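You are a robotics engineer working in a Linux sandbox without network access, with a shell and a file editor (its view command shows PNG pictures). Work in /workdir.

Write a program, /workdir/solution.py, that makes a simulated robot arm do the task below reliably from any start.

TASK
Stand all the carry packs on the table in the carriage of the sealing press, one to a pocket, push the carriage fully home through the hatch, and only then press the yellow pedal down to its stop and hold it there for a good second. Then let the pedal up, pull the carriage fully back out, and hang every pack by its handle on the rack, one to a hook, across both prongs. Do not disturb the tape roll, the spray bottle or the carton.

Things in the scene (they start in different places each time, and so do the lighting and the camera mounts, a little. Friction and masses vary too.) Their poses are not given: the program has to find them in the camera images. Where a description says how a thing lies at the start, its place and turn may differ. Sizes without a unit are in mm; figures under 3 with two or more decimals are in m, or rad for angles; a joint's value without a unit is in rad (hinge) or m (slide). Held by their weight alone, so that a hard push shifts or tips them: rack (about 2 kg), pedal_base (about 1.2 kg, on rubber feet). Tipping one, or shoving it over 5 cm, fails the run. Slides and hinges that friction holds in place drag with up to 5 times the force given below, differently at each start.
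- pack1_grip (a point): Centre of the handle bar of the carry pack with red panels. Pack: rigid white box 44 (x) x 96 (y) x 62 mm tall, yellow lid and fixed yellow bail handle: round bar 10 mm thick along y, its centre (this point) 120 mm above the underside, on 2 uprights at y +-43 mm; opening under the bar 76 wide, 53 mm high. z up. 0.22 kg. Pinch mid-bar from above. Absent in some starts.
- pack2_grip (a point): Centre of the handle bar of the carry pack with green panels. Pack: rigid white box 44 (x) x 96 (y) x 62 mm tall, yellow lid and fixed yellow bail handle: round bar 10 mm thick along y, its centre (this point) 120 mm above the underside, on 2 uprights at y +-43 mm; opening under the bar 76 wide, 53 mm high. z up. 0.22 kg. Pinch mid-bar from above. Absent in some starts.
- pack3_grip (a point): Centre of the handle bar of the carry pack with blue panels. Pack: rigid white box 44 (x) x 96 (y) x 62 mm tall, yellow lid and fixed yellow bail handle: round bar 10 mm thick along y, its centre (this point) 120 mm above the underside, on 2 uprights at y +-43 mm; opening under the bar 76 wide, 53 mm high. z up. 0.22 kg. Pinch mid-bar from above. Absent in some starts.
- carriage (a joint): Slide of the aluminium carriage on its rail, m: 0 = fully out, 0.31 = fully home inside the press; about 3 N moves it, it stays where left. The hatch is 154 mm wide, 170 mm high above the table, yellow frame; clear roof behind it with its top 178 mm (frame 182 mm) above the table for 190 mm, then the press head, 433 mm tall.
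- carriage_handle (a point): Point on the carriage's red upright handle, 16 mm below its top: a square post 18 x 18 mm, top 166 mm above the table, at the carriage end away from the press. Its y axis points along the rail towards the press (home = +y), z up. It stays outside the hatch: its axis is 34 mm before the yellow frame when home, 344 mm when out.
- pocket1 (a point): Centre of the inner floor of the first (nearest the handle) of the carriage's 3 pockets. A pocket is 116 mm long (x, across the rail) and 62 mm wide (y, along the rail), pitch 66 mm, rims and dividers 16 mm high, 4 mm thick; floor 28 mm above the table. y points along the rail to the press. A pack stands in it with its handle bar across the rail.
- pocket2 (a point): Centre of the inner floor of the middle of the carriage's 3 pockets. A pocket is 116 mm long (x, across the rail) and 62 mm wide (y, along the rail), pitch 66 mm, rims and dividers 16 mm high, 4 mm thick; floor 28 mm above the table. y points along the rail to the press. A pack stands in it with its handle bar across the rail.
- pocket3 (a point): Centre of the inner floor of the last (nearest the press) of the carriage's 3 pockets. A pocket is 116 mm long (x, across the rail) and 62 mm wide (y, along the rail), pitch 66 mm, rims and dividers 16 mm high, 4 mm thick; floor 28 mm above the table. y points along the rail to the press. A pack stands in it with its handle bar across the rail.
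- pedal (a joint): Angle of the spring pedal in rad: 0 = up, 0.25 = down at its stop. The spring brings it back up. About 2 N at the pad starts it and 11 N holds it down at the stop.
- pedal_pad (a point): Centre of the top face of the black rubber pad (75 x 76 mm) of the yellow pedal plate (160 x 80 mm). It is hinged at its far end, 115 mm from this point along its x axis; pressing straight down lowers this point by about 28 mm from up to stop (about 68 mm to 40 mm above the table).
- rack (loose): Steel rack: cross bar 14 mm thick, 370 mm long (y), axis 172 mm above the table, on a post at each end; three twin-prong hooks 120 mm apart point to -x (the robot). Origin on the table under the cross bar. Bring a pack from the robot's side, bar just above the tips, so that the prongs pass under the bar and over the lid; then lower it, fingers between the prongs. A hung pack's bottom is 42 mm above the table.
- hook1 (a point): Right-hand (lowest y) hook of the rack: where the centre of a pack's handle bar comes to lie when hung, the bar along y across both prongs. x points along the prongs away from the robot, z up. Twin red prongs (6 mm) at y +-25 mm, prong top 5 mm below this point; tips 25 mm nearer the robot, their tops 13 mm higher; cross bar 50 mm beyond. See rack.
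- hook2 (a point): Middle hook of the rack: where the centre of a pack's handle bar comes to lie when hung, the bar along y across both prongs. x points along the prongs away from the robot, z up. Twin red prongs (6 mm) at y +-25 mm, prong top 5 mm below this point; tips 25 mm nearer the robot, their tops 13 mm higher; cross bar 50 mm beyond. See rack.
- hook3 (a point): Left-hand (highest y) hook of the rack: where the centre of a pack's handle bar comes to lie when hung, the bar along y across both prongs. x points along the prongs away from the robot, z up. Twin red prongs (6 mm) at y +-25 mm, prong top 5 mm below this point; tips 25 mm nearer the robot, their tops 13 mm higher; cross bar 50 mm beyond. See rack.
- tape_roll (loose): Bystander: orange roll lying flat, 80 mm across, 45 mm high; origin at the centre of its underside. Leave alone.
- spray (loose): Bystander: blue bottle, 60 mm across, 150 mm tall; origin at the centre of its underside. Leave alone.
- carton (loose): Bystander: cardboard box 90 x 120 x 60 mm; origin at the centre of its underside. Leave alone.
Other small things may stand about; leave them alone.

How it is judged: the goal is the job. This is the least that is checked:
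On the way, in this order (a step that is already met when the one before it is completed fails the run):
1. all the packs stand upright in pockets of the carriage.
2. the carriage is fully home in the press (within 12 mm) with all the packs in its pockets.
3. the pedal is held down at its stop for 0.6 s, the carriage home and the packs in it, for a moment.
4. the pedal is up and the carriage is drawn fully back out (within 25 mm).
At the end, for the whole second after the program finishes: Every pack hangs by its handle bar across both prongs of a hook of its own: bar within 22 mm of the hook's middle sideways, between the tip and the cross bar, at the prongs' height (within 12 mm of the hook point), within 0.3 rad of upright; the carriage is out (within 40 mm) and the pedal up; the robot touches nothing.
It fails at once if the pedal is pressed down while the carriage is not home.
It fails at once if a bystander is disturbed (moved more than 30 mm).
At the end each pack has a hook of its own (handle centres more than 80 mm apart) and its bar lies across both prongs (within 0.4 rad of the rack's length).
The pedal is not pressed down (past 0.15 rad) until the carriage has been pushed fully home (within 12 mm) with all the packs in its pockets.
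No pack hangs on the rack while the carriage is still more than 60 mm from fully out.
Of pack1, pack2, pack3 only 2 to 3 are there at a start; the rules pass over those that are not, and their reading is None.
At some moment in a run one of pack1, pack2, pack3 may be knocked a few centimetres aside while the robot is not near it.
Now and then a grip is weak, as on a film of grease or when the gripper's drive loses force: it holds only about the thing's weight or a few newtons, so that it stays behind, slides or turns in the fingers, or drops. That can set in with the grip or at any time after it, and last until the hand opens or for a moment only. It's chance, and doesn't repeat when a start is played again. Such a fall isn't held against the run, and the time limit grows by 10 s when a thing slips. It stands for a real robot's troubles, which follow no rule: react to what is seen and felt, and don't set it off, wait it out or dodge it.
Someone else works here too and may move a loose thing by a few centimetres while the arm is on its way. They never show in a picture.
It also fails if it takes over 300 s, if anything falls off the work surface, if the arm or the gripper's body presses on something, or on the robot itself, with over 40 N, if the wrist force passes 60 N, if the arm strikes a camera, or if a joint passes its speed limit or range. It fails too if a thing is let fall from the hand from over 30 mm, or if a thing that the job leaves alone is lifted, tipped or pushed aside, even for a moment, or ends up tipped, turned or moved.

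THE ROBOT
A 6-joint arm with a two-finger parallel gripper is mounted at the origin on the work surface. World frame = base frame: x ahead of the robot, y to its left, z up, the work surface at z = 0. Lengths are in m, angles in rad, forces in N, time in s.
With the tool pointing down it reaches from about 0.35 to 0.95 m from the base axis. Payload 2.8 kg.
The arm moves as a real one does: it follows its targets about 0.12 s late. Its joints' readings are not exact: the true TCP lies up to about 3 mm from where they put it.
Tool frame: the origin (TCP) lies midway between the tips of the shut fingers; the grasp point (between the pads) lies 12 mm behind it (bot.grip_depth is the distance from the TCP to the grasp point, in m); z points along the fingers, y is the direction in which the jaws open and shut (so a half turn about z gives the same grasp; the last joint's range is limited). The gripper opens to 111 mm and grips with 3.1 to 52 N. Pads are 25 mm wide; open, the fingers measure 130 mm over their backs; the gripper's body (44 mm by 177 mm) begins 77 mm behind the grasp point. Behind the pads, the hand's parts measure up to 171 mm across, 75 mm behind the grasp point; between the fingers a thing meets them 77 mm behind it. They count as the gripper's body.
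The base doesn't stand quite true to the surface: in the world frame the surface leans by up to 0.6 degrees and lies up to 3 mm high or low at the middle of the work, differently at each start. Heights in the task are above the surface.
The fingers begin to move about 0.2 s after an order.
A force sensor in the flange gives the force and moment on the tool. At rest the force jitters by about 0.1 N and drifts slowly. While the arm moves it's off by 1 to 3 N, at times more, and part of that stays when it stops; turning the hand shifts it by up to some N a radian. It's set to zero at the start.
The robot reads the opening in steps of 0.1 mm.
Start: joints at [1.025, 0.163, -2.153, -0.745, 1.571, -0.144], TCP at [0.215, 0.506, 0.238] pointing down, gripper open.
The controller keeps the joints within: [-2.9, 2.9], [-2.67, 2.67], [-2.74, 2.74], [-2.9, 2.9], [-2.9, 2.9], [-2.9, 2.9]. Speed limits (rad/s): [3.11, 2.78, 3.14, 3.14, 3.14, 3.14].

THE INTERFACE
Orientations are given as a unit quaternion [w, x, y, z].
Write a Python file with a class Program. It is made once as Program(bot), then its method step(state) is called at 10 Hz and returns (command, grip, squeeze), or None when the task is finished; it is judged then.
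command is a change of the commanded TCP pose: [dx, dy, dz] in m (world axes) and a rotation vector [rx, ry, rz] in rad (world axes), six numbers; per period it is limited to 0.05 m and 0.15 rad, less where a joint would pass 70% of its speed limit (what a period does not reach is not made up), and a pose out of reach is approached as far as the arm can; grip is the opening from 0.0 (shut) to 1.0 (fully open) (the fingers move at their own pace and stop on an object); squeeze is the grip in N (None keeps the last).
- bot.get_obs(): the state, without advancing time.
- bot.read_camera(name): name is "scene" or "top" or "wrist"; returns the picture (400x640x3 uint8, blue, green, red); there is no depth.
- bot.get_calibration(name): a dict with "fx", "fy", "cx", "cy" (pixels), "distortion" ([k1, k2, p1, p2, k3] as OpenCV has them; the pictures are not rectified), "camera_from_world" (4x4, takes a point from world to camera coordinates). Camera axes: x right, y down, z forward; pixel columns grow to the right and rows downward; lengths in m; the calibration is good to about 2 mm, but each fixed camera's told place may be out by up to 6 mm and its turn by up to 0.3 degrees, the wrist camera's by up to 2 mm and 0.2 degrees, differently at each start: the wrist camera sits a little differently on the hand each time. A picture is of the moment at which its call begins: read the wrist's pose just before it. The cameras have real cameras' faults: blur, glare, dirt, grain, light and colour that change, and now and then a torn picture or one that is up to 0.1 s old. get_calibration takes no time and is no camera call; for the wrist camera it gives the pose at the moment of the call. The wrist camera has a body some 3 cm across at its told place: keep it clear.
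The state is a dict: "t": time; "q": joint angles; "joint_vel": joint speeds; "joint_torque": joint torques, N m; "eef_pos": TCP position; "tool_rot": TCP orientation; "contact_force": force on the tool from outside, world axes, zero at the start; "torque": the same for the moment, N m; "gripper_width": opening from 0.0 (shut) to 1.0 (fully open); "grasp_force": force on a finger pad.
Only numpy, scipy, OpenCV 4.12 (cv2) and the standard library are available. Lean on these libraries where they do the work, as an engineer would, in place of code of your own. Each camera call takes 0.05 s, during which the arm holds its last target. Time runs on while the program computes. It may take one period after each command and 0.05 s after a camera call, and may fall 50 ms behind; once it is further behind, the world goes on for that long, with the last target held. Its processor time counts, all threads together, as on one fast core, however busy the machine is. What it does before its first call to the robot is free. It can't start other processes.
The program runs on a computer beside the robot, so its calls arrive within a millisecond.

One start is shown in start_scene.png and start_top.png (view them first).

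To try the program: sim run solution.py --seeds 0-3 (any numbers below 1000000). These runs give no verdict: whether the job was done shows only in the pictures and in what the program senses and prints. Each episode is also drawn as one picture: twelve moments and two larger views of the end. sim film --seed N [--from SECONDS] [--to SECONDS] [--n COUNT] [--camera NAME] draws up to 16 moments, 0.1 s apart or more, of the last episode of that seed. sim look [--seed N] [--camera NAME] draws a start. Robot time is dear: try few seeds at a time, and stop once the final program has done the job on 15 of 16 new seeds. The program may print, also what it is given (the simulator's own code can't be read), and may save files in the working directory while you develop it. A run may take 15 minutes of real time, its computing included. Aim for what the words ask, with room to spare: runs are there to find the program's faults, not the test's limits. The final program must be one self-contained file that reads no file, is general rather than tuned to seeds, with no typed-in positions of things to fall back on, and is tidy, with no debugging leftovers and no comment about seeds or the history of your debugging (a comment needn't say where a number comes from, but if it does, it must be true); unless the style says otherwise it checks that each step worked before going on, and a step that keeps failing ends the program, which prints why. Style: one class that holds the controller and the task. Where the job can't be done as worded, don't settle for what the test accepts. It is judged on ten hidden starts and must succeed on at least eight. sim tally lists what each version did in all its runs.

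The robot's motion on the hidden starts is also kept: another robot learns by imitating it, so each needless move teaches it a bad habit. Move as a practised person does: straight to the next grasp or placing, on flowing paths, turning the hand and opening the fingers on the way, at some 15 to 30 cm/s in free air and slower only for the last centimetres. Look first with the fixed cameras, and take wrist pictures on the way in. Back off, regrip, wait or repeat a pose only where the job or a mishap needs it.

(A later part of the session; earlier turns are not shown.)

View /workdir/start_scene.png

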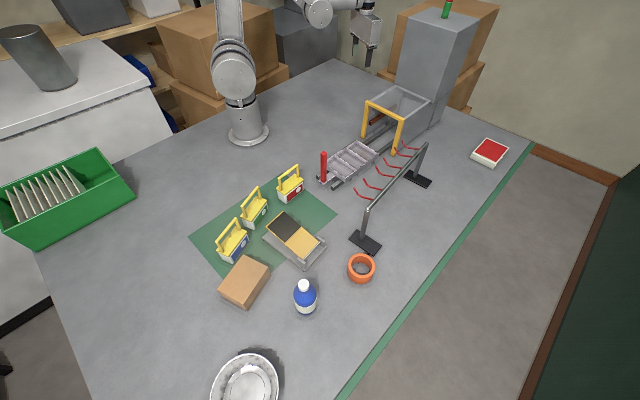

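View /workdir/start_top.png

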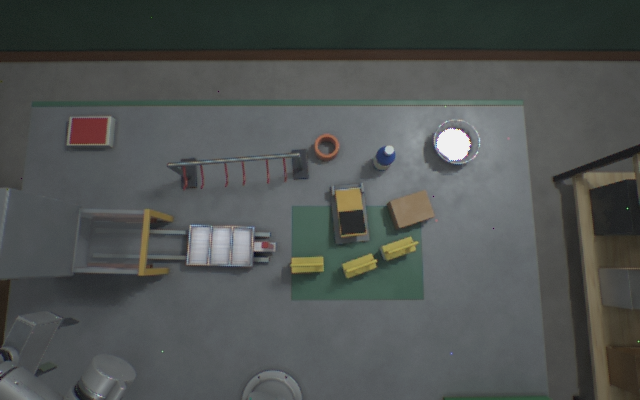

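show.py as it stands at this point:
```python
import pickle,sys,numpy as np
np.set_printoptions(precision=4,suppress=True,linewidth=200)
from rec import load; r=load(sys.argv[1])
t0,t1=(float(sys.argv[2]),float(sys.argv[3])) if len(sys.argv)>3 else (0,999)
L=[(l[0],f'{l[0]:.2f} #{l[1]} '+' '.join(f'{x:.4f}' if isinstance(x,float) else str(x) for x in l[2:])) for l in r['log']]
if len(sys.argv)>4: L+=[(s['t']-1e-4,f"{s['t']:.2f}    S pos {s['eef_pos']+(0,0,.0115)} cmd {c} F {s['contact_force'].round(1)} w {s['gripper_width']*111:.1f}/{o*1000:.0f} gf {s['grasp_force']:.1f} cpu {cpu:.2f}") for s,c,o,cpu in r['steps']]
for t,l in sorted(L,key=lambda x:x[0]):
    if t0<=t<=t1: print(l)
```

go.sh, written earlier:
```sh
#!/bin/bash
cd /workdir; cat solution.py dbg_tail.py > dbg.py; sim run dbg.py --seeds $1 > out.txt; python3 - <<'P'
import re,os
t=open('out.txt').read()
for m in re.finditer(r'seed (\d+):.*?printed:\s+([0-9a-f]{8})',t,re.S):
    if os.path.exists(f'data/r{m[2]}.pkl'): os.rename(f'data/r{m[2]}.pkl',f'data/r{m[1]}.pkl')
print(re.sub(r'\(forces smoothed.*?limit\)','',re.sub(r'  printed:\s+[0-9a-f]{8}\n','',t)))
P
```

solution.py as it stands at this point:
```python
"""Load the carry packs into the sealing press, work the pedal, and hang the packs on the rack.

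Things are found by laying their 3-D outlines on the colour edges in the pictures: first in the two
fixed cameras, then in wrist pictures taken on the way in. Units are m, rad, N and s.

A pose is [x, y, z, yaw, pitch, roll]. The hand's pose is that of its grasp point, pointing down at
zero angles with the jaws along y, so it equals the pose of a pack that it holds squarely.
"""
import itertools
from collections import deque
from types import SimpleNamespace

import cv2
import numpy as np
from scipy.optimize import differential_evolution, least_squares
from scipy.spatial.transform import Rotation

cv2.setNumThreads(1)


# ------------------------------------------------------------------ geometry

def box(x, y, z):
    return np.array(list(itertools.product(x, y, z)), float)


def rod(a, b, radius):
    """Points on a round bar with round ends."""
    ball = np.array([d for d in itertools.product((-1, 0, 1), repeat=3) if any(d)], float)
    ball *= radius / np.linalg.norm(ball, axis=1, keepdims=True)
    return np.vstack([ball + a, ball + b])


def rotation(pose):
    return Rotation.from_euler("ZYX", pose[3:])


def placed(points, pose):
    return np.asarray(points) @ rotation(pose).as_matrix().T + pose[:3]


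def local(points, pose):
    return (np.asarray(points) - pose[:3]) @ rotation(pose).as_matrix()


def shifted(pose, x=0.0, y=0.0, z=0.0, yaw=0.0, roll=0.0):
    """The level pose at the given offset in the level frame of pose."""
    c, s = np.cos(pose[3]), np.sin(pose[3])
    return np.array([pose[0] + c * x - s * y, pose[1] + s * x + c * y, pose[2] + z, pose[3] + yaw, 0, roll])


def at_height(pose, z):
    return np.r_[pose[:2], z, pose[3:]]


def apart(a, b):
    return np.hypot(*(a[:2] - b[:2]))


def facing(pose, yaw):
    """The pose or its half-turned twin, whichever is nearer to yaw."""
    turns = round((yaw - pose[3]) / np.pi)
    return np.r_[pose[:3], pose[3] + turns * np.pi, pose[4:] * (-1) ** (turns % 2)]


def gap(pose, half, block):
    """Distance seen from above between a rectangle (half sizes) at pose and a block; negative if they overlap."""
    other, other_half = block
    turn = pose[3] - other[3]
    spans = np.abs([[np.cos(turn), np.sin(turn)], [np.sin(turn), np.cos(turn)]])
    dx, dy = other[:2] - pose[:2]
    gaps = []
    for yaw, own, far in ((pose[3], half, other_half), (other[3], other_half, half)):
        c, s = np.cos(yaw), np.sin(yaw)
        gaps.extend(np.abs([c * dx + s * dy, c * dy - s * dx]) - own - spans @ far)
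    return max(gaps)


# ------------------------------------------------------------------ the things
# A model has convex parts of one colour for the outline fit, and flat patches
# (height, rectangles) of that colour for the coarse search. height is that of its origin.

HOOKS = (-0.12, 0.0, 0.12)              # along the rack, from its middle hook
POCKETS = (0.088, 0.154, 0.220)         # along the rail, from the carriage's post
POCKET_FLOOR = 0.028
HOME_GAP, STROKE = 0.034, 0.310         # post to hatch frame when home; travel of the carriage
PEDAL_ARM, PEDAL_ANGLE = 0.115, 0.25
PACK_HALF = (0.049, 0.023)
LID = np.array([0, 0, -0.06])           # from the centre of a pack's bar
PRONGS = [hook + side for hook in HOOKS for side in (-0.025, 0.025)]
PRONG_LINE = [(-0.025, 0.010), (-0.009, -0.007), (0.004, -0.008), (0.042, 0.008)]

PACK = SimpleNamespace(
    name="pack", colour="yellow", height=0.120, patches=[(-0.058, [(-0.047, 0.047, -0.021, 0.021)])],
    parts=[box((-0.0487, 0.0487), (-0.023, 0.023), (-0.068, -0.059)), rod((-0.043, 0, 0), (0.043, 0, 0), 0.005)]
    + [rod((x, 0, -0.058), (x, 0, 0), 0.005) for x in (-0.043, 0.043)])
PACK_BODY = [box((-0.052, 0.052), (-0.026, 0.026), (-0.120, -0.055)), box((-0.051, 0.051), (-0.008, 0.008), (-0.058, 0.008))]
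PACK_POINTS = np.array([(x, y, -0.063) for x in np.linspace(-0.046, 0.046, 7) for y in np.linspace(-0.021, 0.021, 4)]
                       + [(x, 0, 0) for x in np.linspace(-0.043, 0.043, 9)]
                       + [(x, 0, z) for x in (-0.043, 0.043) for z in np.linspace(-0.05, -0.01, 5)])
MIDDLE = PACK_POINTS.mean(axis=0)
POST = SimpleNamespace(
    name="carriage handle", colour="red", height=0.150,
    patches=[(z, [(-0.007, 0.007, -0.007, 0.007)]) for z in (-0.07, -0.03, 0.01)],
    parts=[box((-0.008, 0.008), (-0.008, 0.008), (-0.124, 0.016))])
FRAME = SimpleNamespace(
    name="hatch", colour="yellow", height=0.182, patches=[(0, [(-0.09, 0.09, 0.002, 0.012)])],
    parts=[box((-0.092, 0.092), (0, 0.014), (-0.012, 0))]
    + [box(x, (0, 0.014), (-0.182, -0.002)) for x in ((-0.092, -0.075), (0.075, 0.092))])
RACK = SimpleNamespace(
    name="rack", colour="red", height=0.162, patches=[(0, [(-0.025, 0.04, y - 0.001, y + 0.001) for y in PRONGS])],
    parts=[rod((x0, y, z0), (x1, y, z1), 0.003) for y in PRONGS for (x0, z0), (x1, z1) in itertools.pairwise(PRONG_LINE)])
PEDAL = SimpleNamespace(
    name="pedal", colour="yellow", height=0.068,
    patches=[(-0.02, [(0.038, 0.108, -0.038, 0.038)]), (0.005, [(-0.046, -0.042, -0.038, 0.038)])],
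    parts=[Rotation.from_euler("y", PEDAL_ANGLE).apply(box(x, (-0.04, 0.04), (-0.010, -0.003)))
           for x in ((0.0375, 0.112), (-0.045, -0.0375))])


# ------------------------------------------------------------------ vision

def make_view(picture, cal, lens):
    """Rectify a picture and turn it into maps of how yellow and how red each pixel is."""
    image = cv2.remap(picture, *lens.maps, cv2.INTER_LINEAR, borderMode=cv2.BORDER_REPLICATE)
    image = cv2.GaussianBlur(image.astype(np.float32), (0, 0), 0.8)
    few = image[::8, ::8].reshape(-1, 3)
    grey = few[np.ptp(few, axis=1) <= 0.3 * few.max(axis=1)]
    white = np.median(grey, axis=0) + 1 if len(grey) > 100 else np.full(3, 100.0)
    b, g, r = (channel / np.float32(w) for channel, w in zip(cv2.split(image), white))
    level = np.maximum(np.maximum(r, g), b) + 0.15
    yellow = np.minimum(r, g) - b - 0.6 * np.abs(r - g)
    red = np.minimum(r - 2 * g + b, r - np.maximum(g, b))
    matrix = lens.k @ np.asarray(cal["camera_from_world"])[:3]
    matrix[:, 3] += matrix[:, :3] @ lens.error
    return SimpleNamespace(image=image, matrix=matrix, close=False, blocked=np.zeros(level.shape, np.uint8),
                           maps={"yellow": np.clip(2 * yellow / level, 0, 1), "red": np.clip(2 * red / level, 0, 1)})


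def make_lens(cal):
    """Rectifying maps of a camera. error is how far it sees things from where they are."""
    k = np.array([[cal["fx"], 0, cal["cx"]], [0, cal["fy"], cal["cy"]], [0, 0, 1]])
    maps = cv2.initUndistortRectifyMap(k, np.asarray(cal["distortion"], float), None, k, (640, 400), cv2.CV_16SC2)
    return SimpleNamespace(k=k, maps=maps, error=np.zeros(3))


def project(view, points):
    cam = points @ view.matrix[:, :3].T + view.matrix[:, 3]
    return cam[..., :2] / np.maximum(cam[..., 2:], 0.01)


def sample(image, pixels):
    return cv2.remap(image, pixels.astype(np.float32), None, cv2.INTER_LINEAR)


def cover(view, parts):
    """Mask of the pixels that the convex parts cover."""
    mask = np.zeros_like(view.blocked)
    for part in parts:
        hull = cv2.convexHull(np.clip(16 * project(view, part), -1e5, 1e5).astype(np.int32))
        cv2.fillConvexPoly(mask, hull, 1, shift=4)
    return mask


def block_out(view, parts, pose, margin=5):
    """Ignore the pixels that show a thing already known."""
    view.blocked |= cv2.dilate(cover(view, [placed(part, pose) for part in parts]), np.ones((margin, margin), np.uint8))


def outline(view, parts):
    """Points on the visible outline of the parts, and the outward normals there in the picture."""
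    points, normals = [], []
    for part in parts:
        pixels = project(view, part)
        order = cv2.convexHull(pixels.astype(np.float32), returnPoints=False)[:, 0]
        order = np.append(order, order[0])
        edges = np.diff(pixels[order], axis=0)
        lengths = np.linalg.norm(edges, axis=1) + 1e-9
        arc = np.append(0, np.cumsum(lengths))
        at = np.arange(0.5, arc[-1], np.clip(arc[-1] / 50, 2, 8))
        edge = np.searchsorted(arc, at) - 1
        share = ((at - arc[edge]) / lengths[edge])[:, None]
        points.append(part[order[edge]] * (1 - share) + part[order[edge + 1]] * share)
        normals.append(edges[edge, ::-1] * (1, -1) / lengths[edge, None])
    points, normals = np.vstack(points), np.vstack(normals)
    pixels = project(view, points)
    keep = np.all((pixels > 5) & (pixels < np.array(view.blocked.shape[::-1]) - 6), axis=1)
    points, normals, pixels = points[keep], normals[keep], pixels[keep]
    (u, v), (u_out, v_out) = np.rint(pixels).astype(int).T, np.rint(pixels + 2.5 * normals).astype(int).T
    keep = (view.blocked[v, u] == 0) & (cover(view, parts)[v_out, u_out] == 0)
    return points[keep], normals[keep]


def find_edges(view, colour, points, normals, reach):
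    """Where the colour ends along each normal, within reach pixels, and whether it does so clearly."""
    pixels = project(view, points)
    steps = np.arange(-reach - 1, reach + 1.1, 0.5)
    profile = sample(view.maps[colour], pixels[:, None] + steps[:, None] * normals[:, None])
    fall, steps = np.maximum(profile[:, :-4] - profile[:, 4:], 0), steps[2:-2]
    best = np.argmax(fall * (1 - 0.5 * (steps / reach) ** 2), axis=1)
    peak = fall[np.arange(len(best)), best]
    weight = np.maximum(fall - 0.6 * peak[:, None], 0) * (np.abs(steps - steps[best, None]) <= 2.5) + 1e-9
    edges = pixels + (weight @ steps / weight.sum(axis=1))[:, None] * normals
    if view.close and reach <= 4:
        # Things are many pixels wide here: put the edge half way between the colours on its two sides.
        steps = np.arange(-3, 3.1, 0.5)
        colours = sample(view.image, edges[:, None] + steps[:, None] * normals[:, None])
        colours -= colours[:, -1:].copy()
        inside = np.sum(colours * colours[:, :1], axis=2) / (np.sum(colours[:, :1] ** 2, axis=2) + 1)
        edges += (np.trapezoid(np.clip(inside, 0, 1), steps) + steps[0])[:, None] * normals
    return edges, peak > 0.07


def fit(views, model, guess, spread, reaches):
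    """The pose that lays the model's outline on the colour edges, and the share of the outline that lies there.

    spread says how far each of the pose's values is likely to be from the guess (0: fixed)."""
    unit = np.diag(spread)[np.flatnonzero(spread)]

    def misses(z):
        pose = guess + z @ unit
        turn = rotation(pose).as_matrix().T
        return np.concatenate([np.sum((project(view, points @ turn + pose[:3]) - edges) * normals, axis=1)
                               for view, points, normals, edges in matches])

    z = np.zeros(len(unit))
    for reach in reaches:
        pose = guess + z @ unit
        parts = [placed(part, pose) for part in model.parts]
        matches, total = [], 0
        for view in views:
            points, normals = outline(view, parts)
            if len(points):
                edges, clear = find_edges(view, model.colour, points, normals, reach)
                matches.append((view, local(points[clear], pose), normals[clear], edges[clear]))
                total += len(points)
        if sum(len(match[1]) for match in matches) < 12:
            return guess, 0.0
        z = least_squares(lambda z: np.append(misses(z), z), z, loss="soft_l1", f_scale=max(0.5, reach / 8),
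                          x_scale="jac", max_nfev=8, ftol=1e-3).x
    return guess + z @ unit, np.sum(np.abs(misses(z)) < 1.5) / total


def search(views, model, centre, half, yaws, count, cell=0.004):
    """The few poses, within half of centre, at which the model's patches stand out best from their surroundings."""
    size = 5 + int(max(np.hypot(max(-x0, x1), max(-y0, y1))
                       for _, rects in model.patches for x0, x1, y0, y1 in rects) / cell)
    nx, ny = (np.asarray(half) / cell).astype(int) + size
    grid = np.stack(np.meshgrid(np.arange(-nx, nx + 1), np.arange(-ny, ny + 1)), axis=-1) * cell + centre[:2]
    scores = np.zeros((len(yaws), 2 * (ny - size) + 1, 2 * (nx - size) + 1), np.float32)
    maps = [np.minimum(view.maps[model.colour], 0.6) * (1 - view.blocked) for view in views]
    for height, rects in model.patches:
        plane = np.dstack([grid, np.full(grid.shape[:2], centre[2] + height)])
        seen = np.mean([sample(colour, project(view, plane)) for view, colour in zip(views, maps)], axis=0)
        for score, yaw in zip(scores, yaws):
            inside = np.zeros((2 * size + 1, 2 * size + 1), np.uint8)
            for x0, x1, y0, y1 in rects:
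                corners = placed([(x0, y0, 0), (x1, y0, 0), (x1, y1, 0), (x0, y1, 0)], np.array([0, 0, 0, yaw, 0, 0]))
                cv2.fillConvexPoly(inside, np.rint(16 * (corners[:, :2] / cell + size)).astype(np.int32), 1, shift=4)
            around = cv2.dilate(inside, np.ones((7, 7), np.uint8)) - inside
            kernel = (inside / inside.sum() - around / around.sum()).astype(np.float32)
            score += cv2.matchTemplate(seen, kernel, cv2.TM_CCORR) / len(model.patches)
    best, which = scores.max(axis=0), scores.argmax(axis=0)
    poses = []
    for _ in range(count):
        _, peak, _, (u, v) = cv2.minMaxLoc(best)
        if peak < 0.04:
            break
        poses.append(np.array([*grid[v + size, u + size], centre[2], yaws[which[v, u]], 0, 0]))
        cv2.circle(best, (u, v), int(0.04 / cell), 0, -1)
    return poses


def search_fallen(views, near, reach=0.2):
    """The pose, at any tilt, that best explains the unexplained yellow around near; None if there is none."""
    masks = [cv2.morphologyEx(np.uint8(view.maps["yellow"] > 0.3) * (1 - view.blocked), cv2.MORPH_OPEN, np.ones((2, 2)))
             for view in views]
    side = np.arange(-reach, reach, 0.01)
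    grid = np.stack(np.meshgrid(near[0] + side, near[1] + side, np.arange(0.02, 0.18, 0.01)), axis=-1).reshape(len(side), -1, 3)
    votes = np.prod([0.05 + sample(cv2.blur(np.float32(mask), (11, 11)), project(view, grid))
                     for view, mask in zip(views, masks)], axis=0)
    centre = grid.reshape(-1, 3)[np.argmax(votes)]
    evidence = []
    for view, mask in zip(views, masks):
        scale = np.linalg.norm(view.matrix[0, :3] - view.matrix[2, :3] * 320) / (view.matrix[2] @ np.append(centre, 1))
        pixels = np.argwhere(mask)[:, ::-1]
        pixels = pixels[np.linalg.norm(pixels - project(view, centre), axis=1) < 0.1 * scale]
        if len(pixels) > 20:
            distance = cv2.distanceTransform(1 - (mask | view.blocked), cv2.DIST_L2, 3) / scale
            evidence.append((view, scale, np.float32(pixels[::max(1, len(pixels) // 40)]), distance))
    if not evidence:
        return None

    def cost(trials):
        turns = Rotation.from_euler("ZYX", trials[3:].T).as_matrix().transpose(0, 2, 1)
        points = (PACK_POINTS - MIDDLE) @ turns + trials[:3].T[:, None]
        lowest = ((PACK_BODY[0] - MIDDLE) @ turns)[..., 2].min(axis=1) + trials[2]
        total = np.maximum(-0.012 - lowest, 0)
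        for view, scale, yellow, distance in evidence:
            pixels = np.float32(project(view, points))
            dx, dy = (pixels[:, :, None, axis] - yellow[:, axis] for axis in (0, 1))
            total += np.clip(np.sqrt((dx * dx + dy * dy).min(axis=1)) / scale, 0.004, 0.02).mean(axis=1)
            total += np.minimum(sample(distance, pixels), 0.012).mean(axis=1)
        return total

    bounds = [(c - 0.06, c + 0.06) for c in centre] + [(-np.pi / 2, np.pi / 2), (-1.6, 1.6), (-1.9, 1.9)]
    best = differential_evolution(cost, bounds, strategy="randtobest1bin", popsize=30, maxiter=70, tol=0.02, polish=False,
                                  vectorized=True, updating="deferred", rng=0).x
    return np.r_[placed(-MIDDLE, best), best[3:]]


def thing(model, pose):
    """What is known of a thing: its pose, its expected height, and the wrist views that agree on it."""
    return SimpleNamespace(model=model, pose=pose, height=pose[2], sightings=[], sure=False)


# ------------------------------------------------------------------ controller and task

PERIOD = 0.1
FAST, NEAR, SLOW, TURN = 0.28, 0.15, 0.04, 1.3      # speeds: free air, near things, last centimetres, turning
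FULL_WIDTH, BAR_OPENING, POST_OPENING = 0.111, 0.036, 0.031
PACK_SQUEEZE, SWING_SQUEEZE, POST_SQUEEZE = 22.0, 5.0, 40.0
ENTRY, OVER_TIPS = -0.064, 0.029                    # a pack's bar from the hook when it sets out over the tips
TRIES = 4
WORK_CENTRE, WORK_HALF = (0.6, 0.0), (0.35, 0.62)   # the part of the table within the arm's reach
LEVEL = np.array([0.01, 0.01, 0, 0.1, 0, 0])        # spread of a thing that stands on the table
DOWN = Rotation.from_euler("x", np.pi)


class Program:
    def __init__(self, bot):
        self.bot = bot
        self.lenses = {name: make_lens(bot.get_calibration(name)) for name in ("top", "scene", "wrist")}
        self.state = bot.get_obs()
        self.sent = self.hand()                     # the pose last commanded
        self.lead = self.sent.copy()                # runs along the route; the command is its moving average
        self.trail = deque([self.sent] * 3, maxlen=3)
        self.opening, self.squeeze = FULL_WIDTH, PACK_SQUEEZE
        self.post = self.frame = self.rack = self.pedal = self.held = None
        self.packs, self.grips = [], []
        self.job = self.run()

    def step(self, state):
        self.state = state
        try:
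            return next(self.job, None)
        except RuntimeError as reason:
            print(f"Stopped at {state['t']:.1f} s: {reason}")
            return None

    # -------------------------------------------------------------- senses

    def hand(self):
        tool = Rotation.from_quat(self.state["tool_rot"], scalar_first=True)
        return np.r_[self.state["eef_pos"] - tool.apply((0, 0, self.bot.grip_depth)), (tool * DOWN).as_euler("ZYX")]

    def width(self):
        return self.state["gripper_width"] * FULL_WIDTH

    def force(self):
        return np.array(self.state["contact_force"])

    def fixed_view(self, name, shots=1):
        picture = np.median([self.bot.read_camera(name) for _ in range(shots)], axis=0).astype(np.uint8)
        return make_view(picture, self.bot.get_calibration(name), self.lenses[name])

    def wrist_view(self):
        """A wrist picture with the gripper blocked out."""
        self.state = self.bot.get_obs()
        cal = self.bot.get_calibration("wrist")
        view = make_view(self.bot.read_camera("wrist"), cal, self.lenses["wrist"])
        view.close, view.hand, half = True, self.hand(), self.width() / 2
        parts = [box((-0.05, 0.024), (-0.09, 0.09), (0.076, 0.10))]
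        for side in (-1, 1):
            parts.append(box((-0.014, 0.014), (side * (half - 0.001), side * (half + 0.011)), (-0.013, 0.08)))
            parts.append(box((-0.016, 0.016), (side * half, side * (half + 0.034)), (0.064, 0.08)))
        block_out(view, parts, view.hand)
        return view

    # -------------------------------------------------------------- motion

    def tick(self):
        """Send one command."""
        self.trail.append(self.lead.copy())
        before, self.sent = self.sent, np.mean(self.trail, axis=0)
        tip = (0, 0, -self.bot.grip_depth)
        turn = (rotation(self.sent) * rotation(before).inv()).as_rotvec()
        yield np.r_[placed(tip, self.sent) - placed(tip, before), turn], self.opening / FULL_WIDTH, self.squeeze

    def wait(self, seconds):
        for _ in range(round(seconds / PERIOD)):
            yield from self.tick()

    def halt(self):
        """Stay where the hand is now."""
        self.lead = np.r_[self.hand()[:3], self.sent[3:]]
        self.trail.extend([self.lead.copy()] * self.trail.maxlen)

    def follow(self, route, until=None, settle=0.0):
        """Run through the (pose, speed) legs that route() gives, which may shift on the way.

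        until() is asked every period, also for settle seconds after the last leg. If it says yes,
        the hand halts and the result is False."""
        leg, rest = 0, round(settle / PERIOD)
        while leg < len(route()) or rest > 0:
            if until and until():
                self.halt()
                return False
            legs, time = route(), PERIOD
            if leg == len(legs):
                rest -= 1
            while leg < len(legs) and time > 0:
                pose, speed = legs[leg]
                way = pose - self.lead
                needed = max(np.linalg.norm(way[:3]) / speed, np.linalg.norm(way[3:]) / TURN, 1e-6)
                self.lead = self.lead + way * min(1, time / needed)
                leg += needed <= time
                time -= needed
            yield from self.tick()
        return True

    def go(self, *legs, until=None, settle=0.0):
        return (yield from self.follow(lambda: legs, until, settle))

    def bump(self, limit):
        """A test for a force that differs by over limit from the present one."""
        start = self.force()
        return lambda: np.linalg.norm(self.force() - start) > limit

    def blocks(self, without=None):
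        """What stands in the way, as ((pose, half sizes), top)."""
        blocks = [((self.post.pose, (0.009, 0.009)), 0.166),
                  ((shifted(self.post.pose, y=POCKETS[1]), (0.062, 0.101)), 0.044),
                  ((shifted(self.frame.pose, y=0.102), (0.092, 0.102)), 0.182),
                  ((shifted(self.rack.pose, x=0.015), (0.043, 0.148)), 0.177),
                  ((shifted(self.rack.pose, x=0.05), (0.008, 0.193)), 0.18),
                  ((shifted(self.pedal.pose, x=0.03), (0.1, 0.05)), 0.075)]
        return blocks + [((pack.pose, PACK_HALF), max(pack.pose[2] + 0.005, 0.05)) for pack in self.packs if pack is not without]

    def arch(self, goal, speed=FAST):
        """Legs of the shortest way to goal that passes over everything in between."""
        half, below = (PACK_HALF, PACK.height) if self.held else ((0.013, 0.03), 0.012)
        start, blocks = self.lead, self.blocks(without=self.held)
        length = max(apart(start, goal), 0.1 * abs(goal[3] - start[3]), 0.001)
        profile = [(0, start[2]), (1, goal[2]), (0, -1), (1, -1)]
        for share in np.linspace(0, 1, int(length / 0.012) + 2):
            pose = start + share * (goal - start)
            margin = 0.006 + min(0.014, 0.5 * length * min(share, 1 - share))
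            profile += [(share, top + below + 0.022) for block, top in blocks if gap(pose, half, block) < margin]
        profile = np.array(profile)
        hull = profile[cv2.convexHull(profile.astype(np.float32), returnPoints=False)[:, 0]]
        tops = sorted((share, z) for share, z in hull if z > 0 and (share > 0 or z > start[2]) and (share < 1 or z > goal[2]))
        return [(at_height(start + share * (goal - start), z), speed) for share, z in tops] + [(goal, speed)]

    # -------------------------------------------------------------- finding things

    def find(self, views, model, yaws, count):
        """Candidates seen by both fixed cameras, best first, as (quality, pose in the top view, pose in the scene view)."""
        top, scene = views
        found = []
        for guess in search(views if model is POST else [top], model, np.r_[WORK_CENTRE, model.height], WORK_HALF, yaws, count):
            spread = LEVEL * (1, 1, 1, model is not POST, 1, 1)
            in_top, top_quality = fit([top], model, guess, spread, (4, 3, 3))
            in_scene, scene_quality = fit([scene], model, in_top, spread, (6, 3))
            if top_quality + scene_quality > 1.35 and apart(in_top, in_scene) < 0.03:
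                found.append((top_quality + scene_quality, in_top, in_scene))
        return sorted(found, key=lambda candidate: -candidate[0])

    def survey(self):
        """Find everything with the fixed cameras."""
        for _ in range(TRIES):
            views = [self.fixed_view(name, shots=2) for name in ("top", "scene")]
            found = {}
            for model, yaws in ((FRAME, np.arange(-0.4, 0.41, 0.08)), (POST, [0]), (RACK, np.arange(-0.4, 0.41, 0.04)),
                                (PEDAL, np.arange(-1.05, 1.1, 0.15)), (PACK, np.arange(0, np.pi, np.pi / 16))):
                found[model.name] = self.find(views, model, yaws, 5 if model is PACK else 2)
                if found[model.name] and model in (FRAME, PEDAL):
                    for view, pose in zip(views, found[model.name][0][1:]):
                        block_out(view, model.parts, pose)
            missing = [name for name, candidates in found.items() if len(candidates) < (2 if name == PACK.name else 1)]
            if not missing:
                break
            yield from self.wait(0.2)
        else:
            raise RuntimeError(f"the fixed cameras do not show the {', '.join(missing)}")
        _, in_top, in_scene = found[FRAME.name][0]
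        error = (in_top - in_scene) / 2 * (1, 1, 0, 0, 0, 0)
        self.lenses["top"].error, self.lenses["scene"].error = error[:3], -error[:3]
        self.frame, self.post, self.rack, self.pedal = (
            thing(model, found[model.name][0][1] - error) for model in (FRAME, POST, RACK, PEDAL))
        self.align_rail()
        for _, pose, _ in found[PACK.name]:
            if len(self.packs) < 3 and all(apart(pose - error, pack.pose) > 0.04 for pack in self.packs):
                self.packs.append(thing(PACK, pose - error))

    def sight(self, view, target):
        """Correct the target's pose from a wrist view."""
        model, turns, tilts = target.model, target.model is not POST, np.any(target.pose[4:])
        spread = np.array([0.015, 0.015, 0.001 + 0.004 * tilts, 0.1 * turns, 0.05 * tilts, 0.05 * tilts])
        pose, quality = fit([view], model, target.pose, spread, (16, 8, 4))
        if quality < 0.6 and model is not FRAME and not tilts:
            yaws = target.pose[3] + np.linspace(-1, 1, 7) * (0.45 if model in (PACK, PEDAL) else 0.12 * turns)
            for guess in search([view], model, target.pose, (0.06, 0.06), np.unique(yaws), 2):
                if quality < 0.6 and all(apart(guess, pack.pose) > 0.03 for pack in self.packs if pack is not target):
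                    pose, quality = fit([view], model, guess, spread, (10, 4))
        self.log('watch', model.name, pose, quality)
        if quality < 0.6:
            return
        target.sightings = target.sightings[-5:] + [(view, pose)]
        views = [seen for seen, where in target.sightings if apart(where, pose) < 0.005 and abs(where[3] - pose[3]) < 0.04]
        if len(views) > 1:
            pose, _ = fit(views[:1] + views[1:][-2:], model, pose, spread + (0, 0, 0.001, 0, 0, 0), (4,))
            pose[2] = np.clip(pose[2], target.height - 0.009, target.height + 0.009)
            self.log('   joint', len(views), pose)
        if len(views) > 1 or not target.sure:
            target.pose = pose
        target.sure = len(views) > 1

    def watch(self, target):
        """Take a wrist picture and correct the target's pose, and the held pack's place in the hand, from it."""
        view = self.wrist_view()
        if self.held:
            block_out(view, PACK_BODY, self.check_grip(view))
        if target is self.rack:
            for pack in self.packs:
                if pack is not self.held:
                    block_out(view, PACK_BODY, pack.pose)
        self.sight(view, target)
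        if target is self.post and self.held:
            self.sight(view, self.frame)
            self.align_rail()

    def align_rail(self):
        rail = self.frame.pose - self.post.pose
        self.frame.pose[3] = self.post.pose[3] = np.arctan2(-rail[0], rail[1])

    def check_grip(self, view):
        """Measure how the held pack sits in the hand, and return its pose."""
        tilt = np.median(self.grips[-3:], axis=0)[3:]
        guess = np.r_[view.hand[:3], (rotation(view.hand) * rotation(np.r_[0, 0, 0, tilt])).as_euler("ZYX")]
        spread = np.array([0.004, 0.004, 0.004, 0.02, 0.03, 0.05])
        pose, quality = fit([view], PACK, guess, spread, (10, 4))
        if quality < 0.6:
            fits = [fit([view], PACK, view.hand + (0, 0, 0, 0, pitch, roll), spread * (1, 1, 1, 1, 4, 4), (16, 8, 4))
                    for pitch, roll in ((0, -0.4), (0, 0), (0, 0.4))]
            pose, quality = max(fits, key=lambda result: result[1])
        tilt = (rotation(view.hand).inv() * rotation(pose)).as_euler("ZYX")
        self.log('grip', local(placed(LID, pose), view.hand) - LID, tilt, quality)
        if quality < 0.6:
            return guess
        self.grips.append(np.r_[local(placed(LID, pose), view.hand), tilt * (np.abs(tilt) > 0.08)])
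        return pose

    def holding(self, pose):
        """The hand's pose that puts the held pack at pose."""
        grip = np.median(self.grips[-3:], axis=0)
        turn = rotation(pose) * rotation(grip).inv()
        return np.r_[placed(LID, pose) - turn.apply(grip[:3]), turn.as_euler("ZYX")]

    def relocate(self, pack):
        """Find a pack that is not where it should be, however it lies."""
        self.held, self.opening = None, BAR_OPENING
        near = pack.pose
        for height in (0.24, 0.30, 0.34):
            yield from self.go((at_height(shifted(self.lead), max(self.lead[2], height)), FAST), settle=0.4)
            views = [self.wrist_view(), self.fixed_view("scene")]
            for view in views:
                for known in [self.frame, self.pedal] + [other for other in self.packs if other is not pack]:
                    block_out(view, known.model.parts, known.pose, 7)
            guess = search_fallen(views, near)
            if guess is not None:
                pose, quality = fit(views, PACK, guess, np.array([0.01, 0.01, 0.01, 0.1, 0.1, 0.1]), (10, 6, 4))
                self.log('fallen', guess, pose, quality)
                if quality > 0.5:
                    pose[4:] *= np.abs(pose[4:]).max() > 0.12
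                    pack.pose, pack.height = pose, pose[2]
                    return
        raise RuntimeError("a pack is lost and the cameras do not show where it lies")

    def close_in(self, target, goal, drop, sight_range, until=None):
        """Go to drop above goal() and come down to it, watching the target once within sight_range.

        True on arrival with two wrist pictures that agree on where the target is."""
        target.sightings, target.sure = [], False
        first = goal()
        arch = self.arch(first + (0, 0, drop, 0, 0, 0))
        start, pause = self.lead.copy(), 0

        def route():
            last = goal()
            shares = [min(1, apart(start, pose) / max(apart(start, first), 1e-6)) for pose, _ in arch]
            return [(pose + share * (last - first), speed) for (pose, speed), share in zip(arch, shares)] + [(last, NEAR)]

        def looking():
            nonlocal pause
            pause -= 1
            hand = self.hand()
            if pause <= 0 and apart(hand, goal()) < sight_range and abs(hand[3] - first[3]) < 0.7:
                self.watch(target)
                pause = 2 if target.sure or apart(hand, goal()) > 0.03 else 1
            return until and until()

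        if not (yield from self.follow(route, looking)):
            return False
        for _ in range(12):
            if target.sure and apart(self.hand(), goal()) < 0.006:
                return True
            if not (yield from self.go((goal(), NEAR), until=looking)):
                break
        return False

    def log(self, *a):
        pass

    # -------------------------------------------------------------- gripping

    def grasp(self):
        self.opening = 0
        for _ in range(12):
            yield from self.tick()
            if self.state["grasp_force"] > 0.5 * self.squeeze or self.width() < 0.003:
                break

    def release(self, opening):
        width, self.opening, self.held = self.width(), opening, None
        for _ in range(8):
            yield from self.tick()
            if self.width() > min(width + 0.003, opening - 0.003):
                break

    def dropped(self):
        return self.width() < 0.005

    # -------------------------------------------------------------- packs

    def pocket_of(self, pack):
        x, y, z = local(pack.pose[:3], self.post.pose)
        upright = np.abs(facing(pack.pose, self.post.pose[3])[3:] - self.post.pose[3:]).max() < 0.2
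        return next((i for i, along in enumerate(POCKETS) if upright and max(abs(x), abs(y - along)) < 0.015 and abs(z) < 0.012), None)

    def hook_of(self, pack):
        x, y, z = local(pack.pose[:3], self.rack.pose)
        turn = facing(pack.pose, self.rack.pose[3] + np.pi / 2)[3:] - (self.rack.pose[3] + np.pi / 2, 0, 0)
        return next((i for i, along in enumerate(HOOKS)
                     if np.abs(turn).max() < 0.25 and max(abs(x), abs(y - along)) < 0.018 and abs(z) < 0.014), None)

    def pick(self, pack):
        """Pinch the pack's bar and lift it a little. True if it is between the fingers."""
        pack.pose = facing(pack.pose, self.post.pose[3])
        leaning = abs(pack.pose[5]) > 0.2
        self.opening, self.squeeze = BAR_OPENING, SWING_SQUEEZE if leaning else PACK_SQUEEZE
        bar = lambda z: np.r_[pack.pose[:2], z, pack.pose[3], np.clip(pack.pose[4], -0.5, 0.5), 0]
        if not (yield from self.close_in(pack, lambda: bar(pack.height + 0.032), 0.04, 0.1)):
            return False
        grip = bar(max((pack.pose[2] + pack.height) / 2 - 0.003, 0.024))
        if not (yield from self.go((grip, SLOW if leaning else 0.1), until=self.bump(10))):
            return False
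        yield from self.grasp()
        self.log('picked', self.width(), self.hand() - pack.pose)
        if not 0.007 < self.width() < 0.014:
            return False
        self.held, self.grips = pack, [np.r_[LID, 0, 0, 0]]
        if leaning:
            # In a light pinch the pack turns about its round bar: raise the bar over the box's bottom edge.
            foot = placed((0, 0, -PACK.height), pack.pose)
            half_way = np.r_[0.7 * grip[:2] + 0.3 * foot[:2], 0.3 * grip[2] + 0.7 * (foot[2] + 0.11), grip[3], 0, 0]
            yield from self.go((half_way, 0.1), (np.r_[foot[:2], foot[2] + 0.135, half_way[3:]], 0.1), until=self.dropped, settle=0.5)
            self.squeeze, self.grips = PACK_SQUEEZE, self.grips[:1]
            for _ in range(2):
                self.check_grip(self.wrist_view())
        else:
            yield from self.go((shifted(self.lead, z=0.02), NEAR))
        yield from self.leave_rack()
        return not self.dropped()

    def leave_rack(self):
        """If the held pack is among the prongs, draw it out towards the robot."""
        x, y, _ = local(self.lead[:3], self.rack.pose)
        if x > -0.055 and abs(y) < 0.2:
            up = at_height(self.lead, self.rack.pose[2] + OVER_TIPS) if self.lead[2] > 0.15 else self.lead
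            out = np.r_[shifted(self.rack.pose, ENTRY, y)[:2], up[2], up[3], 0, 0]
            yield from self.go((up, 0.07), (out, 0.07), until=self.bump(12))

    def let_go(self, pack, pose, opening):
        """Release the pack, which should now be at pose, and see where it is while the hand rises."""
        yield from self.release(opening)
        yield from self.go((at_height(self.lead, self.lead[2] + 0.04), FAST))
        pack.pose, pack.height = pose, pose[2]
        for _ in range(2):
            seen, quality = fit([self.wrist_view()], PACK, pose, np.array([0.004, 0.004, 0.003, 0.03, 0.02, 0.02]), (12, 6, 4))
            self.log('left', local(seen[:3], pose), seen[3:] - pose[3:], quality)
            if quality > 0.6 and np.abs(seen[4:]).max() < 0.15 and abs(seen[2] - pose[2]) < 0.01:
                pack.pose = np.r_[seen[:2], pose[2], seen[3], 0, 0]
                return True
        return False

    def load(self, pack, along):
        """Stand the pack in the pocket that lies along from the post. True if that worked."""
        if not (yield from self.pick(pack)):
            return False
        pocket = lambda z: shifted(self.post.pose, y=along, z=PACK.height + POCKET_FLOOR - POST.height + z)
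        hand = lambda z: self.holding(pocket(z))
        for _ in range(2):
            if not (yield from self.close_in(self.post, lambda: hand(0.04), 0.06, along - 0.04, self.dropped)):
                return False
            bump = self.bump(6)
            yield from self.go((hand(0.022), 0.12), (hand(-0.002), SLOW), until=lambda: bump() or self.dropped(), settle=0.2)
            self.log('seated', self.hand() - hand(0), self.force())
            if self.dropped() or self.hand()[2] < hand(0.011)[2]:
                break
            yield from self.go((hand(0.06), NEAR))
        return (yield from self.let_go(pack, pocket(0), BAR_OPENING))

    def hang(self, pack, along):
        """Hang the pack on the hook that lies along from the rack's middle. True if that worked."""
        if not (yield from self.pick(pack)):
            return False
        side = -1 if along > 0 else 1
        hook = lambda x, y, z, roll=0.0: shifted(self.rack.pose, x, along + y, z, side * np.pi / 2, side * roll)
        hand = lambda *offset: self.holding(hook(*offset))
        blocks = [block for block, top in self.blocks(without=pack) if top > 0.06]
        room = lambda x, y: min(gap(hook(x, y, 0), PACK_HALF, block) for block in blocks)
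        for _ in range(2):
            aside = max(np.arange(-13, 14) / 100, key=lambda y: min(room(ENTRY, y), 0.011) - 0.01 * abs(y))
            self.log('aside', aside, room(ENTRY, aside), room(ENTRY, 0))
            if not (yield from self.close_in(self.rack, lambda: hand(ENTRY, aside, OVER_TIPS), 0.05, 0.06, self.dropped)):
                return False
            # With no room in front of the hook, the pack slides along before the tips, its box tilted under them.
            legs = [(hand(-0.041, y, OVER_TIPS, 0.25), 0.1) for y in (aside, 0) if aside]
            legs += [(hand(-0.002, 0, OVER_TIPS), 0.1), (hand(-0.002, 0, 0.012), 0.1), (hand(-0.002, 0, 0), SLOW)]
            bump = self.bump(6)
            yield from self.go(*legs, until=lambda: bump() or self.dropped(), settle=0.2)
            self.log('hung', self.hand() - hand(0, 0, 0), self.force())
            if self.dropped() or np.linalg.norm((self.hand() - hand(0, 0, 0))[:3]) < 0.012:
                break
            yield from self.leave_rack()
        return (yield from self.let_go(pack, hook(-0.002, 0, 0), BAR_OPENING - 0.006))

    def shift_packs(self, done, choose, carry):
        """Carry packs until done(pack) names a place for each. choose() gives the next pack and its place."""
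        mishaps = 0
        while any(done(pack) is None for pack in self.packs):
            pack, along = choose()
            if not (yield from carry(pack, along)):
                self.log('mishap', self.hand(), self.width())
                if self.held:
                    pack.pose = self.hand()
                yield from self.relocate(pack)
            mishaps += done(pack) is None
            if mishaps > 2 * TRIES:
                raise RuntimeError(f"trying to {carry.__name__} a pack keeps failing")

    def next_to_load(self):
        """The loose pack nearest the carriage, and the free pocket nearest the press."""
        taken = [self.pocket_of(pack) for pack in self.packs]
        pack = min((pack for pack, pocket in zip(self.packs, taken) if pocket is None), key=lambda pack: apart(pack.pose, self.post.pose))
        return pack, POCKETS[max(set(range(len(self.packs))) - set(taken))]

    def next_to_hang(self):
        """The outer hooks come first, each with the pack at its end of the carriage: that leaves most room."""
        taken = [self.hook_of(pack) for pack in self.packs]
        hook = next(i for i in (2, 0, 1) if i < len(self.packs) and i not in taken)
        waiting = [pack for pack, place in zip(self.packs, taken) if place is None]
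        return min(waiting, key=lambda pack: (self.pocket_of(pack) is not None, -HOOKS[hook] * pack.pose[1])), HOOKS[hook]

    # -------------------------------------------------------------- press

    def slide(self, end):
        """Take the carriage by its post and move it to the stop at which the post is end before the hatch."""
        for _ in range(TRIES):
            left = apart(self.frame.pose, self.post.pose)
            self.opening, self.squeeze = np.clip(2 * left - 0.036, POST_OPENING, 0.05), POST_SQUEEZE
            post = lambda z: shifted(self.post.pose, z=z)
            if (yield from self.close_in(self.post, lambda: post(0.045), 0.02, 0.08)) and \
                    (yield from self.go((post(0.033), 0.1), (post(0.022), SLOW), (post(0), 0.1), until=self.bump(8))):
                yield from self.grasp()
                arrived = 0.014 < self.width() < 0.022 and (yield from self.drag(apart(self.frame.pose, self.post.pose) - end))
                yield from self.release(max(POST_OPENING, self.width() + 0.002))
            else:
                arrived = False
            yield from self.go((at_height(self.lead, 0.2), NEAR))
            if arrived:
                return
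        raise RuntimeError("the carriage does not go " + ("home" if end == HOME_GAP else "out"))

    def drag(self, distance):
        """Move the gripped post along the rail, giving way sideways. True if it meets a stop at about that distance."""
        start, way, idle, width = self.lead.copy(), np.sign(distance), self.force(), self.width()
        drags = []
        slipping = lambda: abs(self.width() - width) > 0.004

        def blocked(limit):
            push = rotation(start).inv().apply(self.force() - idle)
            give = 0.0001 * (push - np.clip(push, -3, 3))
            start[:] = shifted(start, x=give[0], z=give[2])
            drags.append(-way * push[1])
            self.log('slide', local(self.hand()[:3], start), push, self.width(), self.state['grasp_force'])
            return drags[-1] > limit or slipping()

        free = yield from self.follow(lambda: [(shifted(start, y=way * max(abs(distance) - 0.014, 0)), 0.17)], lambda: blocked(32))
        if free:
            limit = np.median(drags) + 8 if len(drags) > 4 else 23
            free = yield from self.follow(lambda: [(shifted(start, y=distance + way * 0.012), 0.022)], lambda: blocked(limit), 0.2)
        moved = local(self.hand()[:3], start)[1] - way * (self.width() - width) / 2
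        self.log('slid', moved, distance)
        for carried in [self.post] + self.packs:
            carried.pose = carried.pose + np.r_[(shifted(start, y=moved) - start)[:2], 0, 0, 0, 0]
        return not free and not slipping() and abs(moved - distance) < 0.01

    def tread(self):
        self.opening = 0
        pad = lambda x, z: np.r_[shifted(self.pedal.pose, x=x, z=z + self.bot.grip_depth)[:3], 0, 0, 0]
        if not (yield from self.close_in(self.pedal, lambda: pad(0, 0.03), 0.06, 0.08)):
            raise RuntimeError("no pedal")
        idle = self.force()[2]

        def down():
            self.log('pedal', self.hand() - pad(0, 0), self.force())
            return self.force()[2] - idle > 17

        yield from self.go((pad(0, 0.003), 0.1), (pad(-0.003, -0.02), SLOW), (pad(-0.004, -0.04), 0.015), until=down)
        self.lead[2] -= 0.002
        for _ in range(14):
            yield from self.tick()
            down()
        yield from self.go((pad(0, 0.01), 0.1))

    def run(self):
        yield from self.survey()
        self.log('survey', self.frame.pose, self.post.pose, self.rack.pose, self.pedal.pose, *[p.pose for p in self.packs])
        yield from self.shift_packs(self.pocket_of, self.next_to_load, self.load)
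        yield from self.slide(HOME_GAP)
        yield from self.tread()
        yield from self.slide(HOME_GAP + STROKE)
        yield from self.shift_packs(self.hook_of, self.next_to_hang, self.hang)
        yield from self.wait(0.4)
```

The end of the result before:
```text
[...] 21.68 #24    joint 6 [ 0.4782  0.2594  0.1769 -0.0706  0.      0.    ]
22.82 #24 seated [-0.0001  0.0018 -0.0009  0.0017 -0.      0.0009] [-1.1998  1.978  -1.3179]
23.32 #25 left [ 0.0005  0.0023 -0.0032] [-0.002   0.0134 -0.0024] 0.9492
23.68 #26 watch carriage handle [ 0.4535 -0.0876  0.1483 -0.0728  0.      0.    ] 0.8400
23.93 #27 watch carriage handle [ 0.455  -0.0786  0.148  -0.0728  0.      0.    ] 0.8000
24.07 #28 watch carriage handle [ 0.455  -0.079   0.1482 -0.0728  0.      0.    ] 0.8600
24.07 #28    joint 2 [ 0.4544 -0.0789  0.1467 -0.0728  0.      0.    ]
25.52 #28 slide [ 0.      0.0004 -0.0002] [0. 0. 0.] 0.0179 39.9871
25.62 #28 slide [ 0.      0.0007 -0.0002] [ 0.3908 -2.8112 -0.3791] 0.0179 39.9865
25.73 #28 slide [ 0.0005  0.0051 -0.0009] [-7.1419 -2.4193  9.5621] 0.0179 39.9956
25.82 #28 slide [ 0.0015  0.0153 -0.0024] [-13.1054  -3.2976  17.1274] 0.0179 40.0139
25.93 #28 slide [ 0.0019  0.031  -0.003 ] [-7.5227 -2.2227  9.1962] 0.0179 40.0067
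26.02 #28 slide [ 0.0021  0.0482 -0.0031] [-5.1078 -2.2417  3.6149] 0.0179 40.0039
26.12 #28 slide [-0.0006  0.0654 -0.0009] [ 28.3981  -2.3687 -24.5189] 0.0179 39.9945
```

```bash
cd /workdir; cat > ed.py <<'E'
s=open('solution.py').read()
def rep(a,b):
    global s
    assert s.count(a)==1,(s.count(a),a)
    s=s.replace(a,b)
def between(a,b,new):
    global s
    i=s.index(a);j=s.index(b,i) if b else len(s);s=s[:i]+new+s[j:]
def save(): open('solution.py','w').write(s)
E
python3 - <<'E'
from ed import *
rep("22.0, 5.0, 40.0","22.0, 5.0, 14.0")
rep("pack.height) / 2 - 0.003","pack.height) / 2 - 0.006")
rep("self.held, self.grips = pack, [np.r_[LID, 0, 0, 0]]","self.held, self.grips = pack, [np.r_[LID + (0, 0, 0.003), 0, 0, 0]]")
between("                yield from self.grasp()\n                arrived","            else:\n                arrived",'''                self.opening = POST_HOLD
                yield from self.wait(0.2 + (self.width() - POST_HOLD) / FINGER_SPEED - 0.1)
                arrived = yield from self.drag(apart(self.frame.pose, self.post.pose) - end)
                yield from self.release(POST_OPENING)
''')
rep("FULL_WIDTH, BAR_OPENING, POST_OPENING = 0.111, 0.036, 0.031","FULL_WIDTH, BAR_OPENING, POST_OPENING, POST_HOLD = 0.111, 0.036, 0.031, 0.0195\nFINGER_SPEED = 0.12")
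between("    def drag(","    def tread(",'''    def drag(self, distance):
        """Move the post along the rail. True if it meets a stop at about that distance.

        The fingers hold the post with a little play, so that the stiff arm does not fight the rail."""
        start, way, idle = self.lead.copy(), np.sign(distance), self.force()
        drags = []

        def blocked(limit):
            push = rotation(start).inv().apply(self.force() - idle)
            drags.append(-way * push[1])
            self.log('slide', local(self.hand()[:3], start), push, self.width(), self.state['grasp_force'])
            return drags[-1] > limit or (len(drags) > 2 and self.width() > POST_HOLD + 0.004)

        free = yield from self.go((shifted(start, y=way * max(abs(distance) - 0.01, 0)), 0.18), until=lambda: blocked(26))
        if free:
            limit = np.median(drags) + 6 if len(drags) > 4 else 21
            free = yield from self.go((shifted(start, y=distance + way * 0.012), 0.02), until=lambda: blocked(limit), settle=0.2)
        moved = local(self.hand()[:3], start)[1] - way * (self.width() - 0.018) / 2
        self.log('slid', moved, distance)
        for carried in [self.post] + self.packs:
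            carried.pose = carried.pose + np.r_[(shifted(start, y=moved) - start)[:2], 0, 0, 0, 0]
        return not free and drags[-1] > np.median(drags) + 4 and abs(moved - distance) < 0.009

''')
save()
E
./go.sh 3,11; python3 show.py 11 23 99
```

```text
seed 3: stopped at 38.03 s: the program stopped with an error, or used up its computing time (38.03 s, 1.68 s of it while the program computed)
  peaks : {'wrist_N': 30.59, 'joint_speed': 0.62}; upsets: ['pack1 was moved 25 mm at 2.3 s', 'pack3 knocked at 36.8 s']
  printed:
    Traceback (most recent call last):
      File "/workdir/dbg.py", line 862, in step
        self.put('steps', (state, self.sent.copy(), self.opening, _time.process_time() - t))
        ~~~~~~~~^^^^^^^^^^^^^^^^^^^^^^^^^^^^^^^^^^^^^^^^^^^^^^^^^^^^^^^^^^^^^^^^^^^^^^^^^^^^
      File "/workdir/dbg.py", line 854, in put
        def put(self, k, v): pickle.dump((k, v), self.f); self.f.flush()
                                                          ~~~~~~~~~~~~^^
    OSError: [Errno 27] File too large
    d6ecb8ca
    Traceback (most recent call last):
      File "/workdir/dbg.py", line 859, in step
        try: r = super().step(state)
                 ~~~~~~~~~~~~^^^^^^^
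      File "/workdir/dbg.py", line 346, in step
        return next(self.job, None)
      File "/workdir/dbg.py", line 831, in run
        yield from self.shift_packs(self.pocket_of, self.next_to_load, self.load)
      File "/workdir/dbg.py", line 744, in shift_packs
        if not (yield from carry(pack, along)):
                ^^^^^^^^^^^^^^^^^^^^^^^^^^^^^
      File "/workdir/dbg.py", line 699, in load
        if not (yield from self.pick(pack)):
                ^^^^^^^^^^^^^^^^^^^^^^^^^^
      File "/workdir/dbg.py", line 653, in pick
        if not (yield from self.close_in(pack, lambda: bar(pack.height + 0.032), 0.04, 0.1)):
                ^^^^^^^^^^^^^^^^^^^^^^^^^^^^^^^^^^^^^^^^^^^^^^^^^^^^^^^^^^^^^^^^^^^^^^^^^^^
      File "/workdir/dbg.py", line 603, in close_in
        if not (yield from self.follow(route, looking)):
                ^^^^^^^^^^^^^^^^^^^^^^^^^^^^^^^^^^^^^^
      File "/workdir/dbg.py", line 406, in follow
        if until and until():
                     ~~~~~^^
      File "/workdir/dbg.py", line 599, in looking
        self.watch(target)
        ~~~~~~~~~~^^^^^^^^
      File "/workdir/dbg.py", line 521, in watch
        view = self.wrist_view()
      File "/workdir/dbg.py", line 371, in wrist_view
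        view = make_view(self.bot.read_camera("wrist"), cal, self.lenses["wrist"])
                         ~~~~~~~~~~~~~~~~~~~~^^^^^^^^^
      File "/workdir/dbg.py", line 849, in read_camera
        s.put('pics', (n, st, c, im)); s.n += 1; return im
        ~~~~~^^^^^^^^^^^^^^^^^^^^^^^^
      File "/workdir/dbg.py", line 854, in put
        def put(self, k, v): pickle.dump((k, v), self.f); self.f.flush()
                             ~~~~~~~~~~~^^^^^^^^^^^^^^^^
    OSError: [Errno 27] File too large
    
    Exception ignored in: <_io.BufferedWriter name='data/rd6ecb8ca.pkl'>
    OSError: [Errno 27] File too large
seed 11: ran (63.05 s, 0.3 s of it while the program computed)
  peaks : {'wrist_N': 34.62, 'joint_speed': 0.56}; upsets: ['pack3 knocked at 29.3 s']
seed 3 drawn, picture: /workdir/pics/film_33_3.png
seed 11 drawn, picture: /workdir/pics/film_33_11.png
2 run

23.32 #25 left [ 0.0005  0.0023 -0.0032] [-0.002   0.0134 -0.0024] 0.9492
23.68 #26 watch carriage handle [ 0.4535 -0.0876  0.1483 -0.0728  0.      0.    ] 0.8400
23.93 #27 watch carriage handle [ 0.455  -0.0786  0.148  -0.0728  0.      0.    ] 0.8000
24.07 #28 watch carriage handle [ 0.455  -0.079   0.1482 -0.0728  0.      0.    ] 0.8600
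24.07 #28    joint 2 [ 0.4544 -0.0789  0.1467 -0.0728  0.      0.    ]
25.52 #28 slide [ 0.      0.0004 -0.0002] [0. 0. 0.] 0.0179 39.9871
25.62 #28 slide [ 0.      0.0007 -0.0002] [ 0.3908 -2.8112 -0.3791] 0.0179 39.9865
25.73 #28 slide [ 0.0005  0.0051 -0.0009] [-7.1419 -2.4193  9.5621] 0.0179 39.9956
25.82 #28 slide [ 0.0015  0.0153 -0.0024] [-13.1054  -3.2976  17.1274] 0.0179 40.0139
25.93 #28 slide [ 0.0019  0.031  -0.003 ] [-7.5227 -2.2227  9.1962] 0.0179 40.0067
26.02 #28 slide [ 0.0021  0.0482 -0.0031] [-5.1078 -2.2417  3.6149] 0.0179 40.0039
26.12 #28 slide [-0.0006  0.0654 -0.0009] [ 28.3981  -2.3687 -24.5189] 0.0179 39.9945
```

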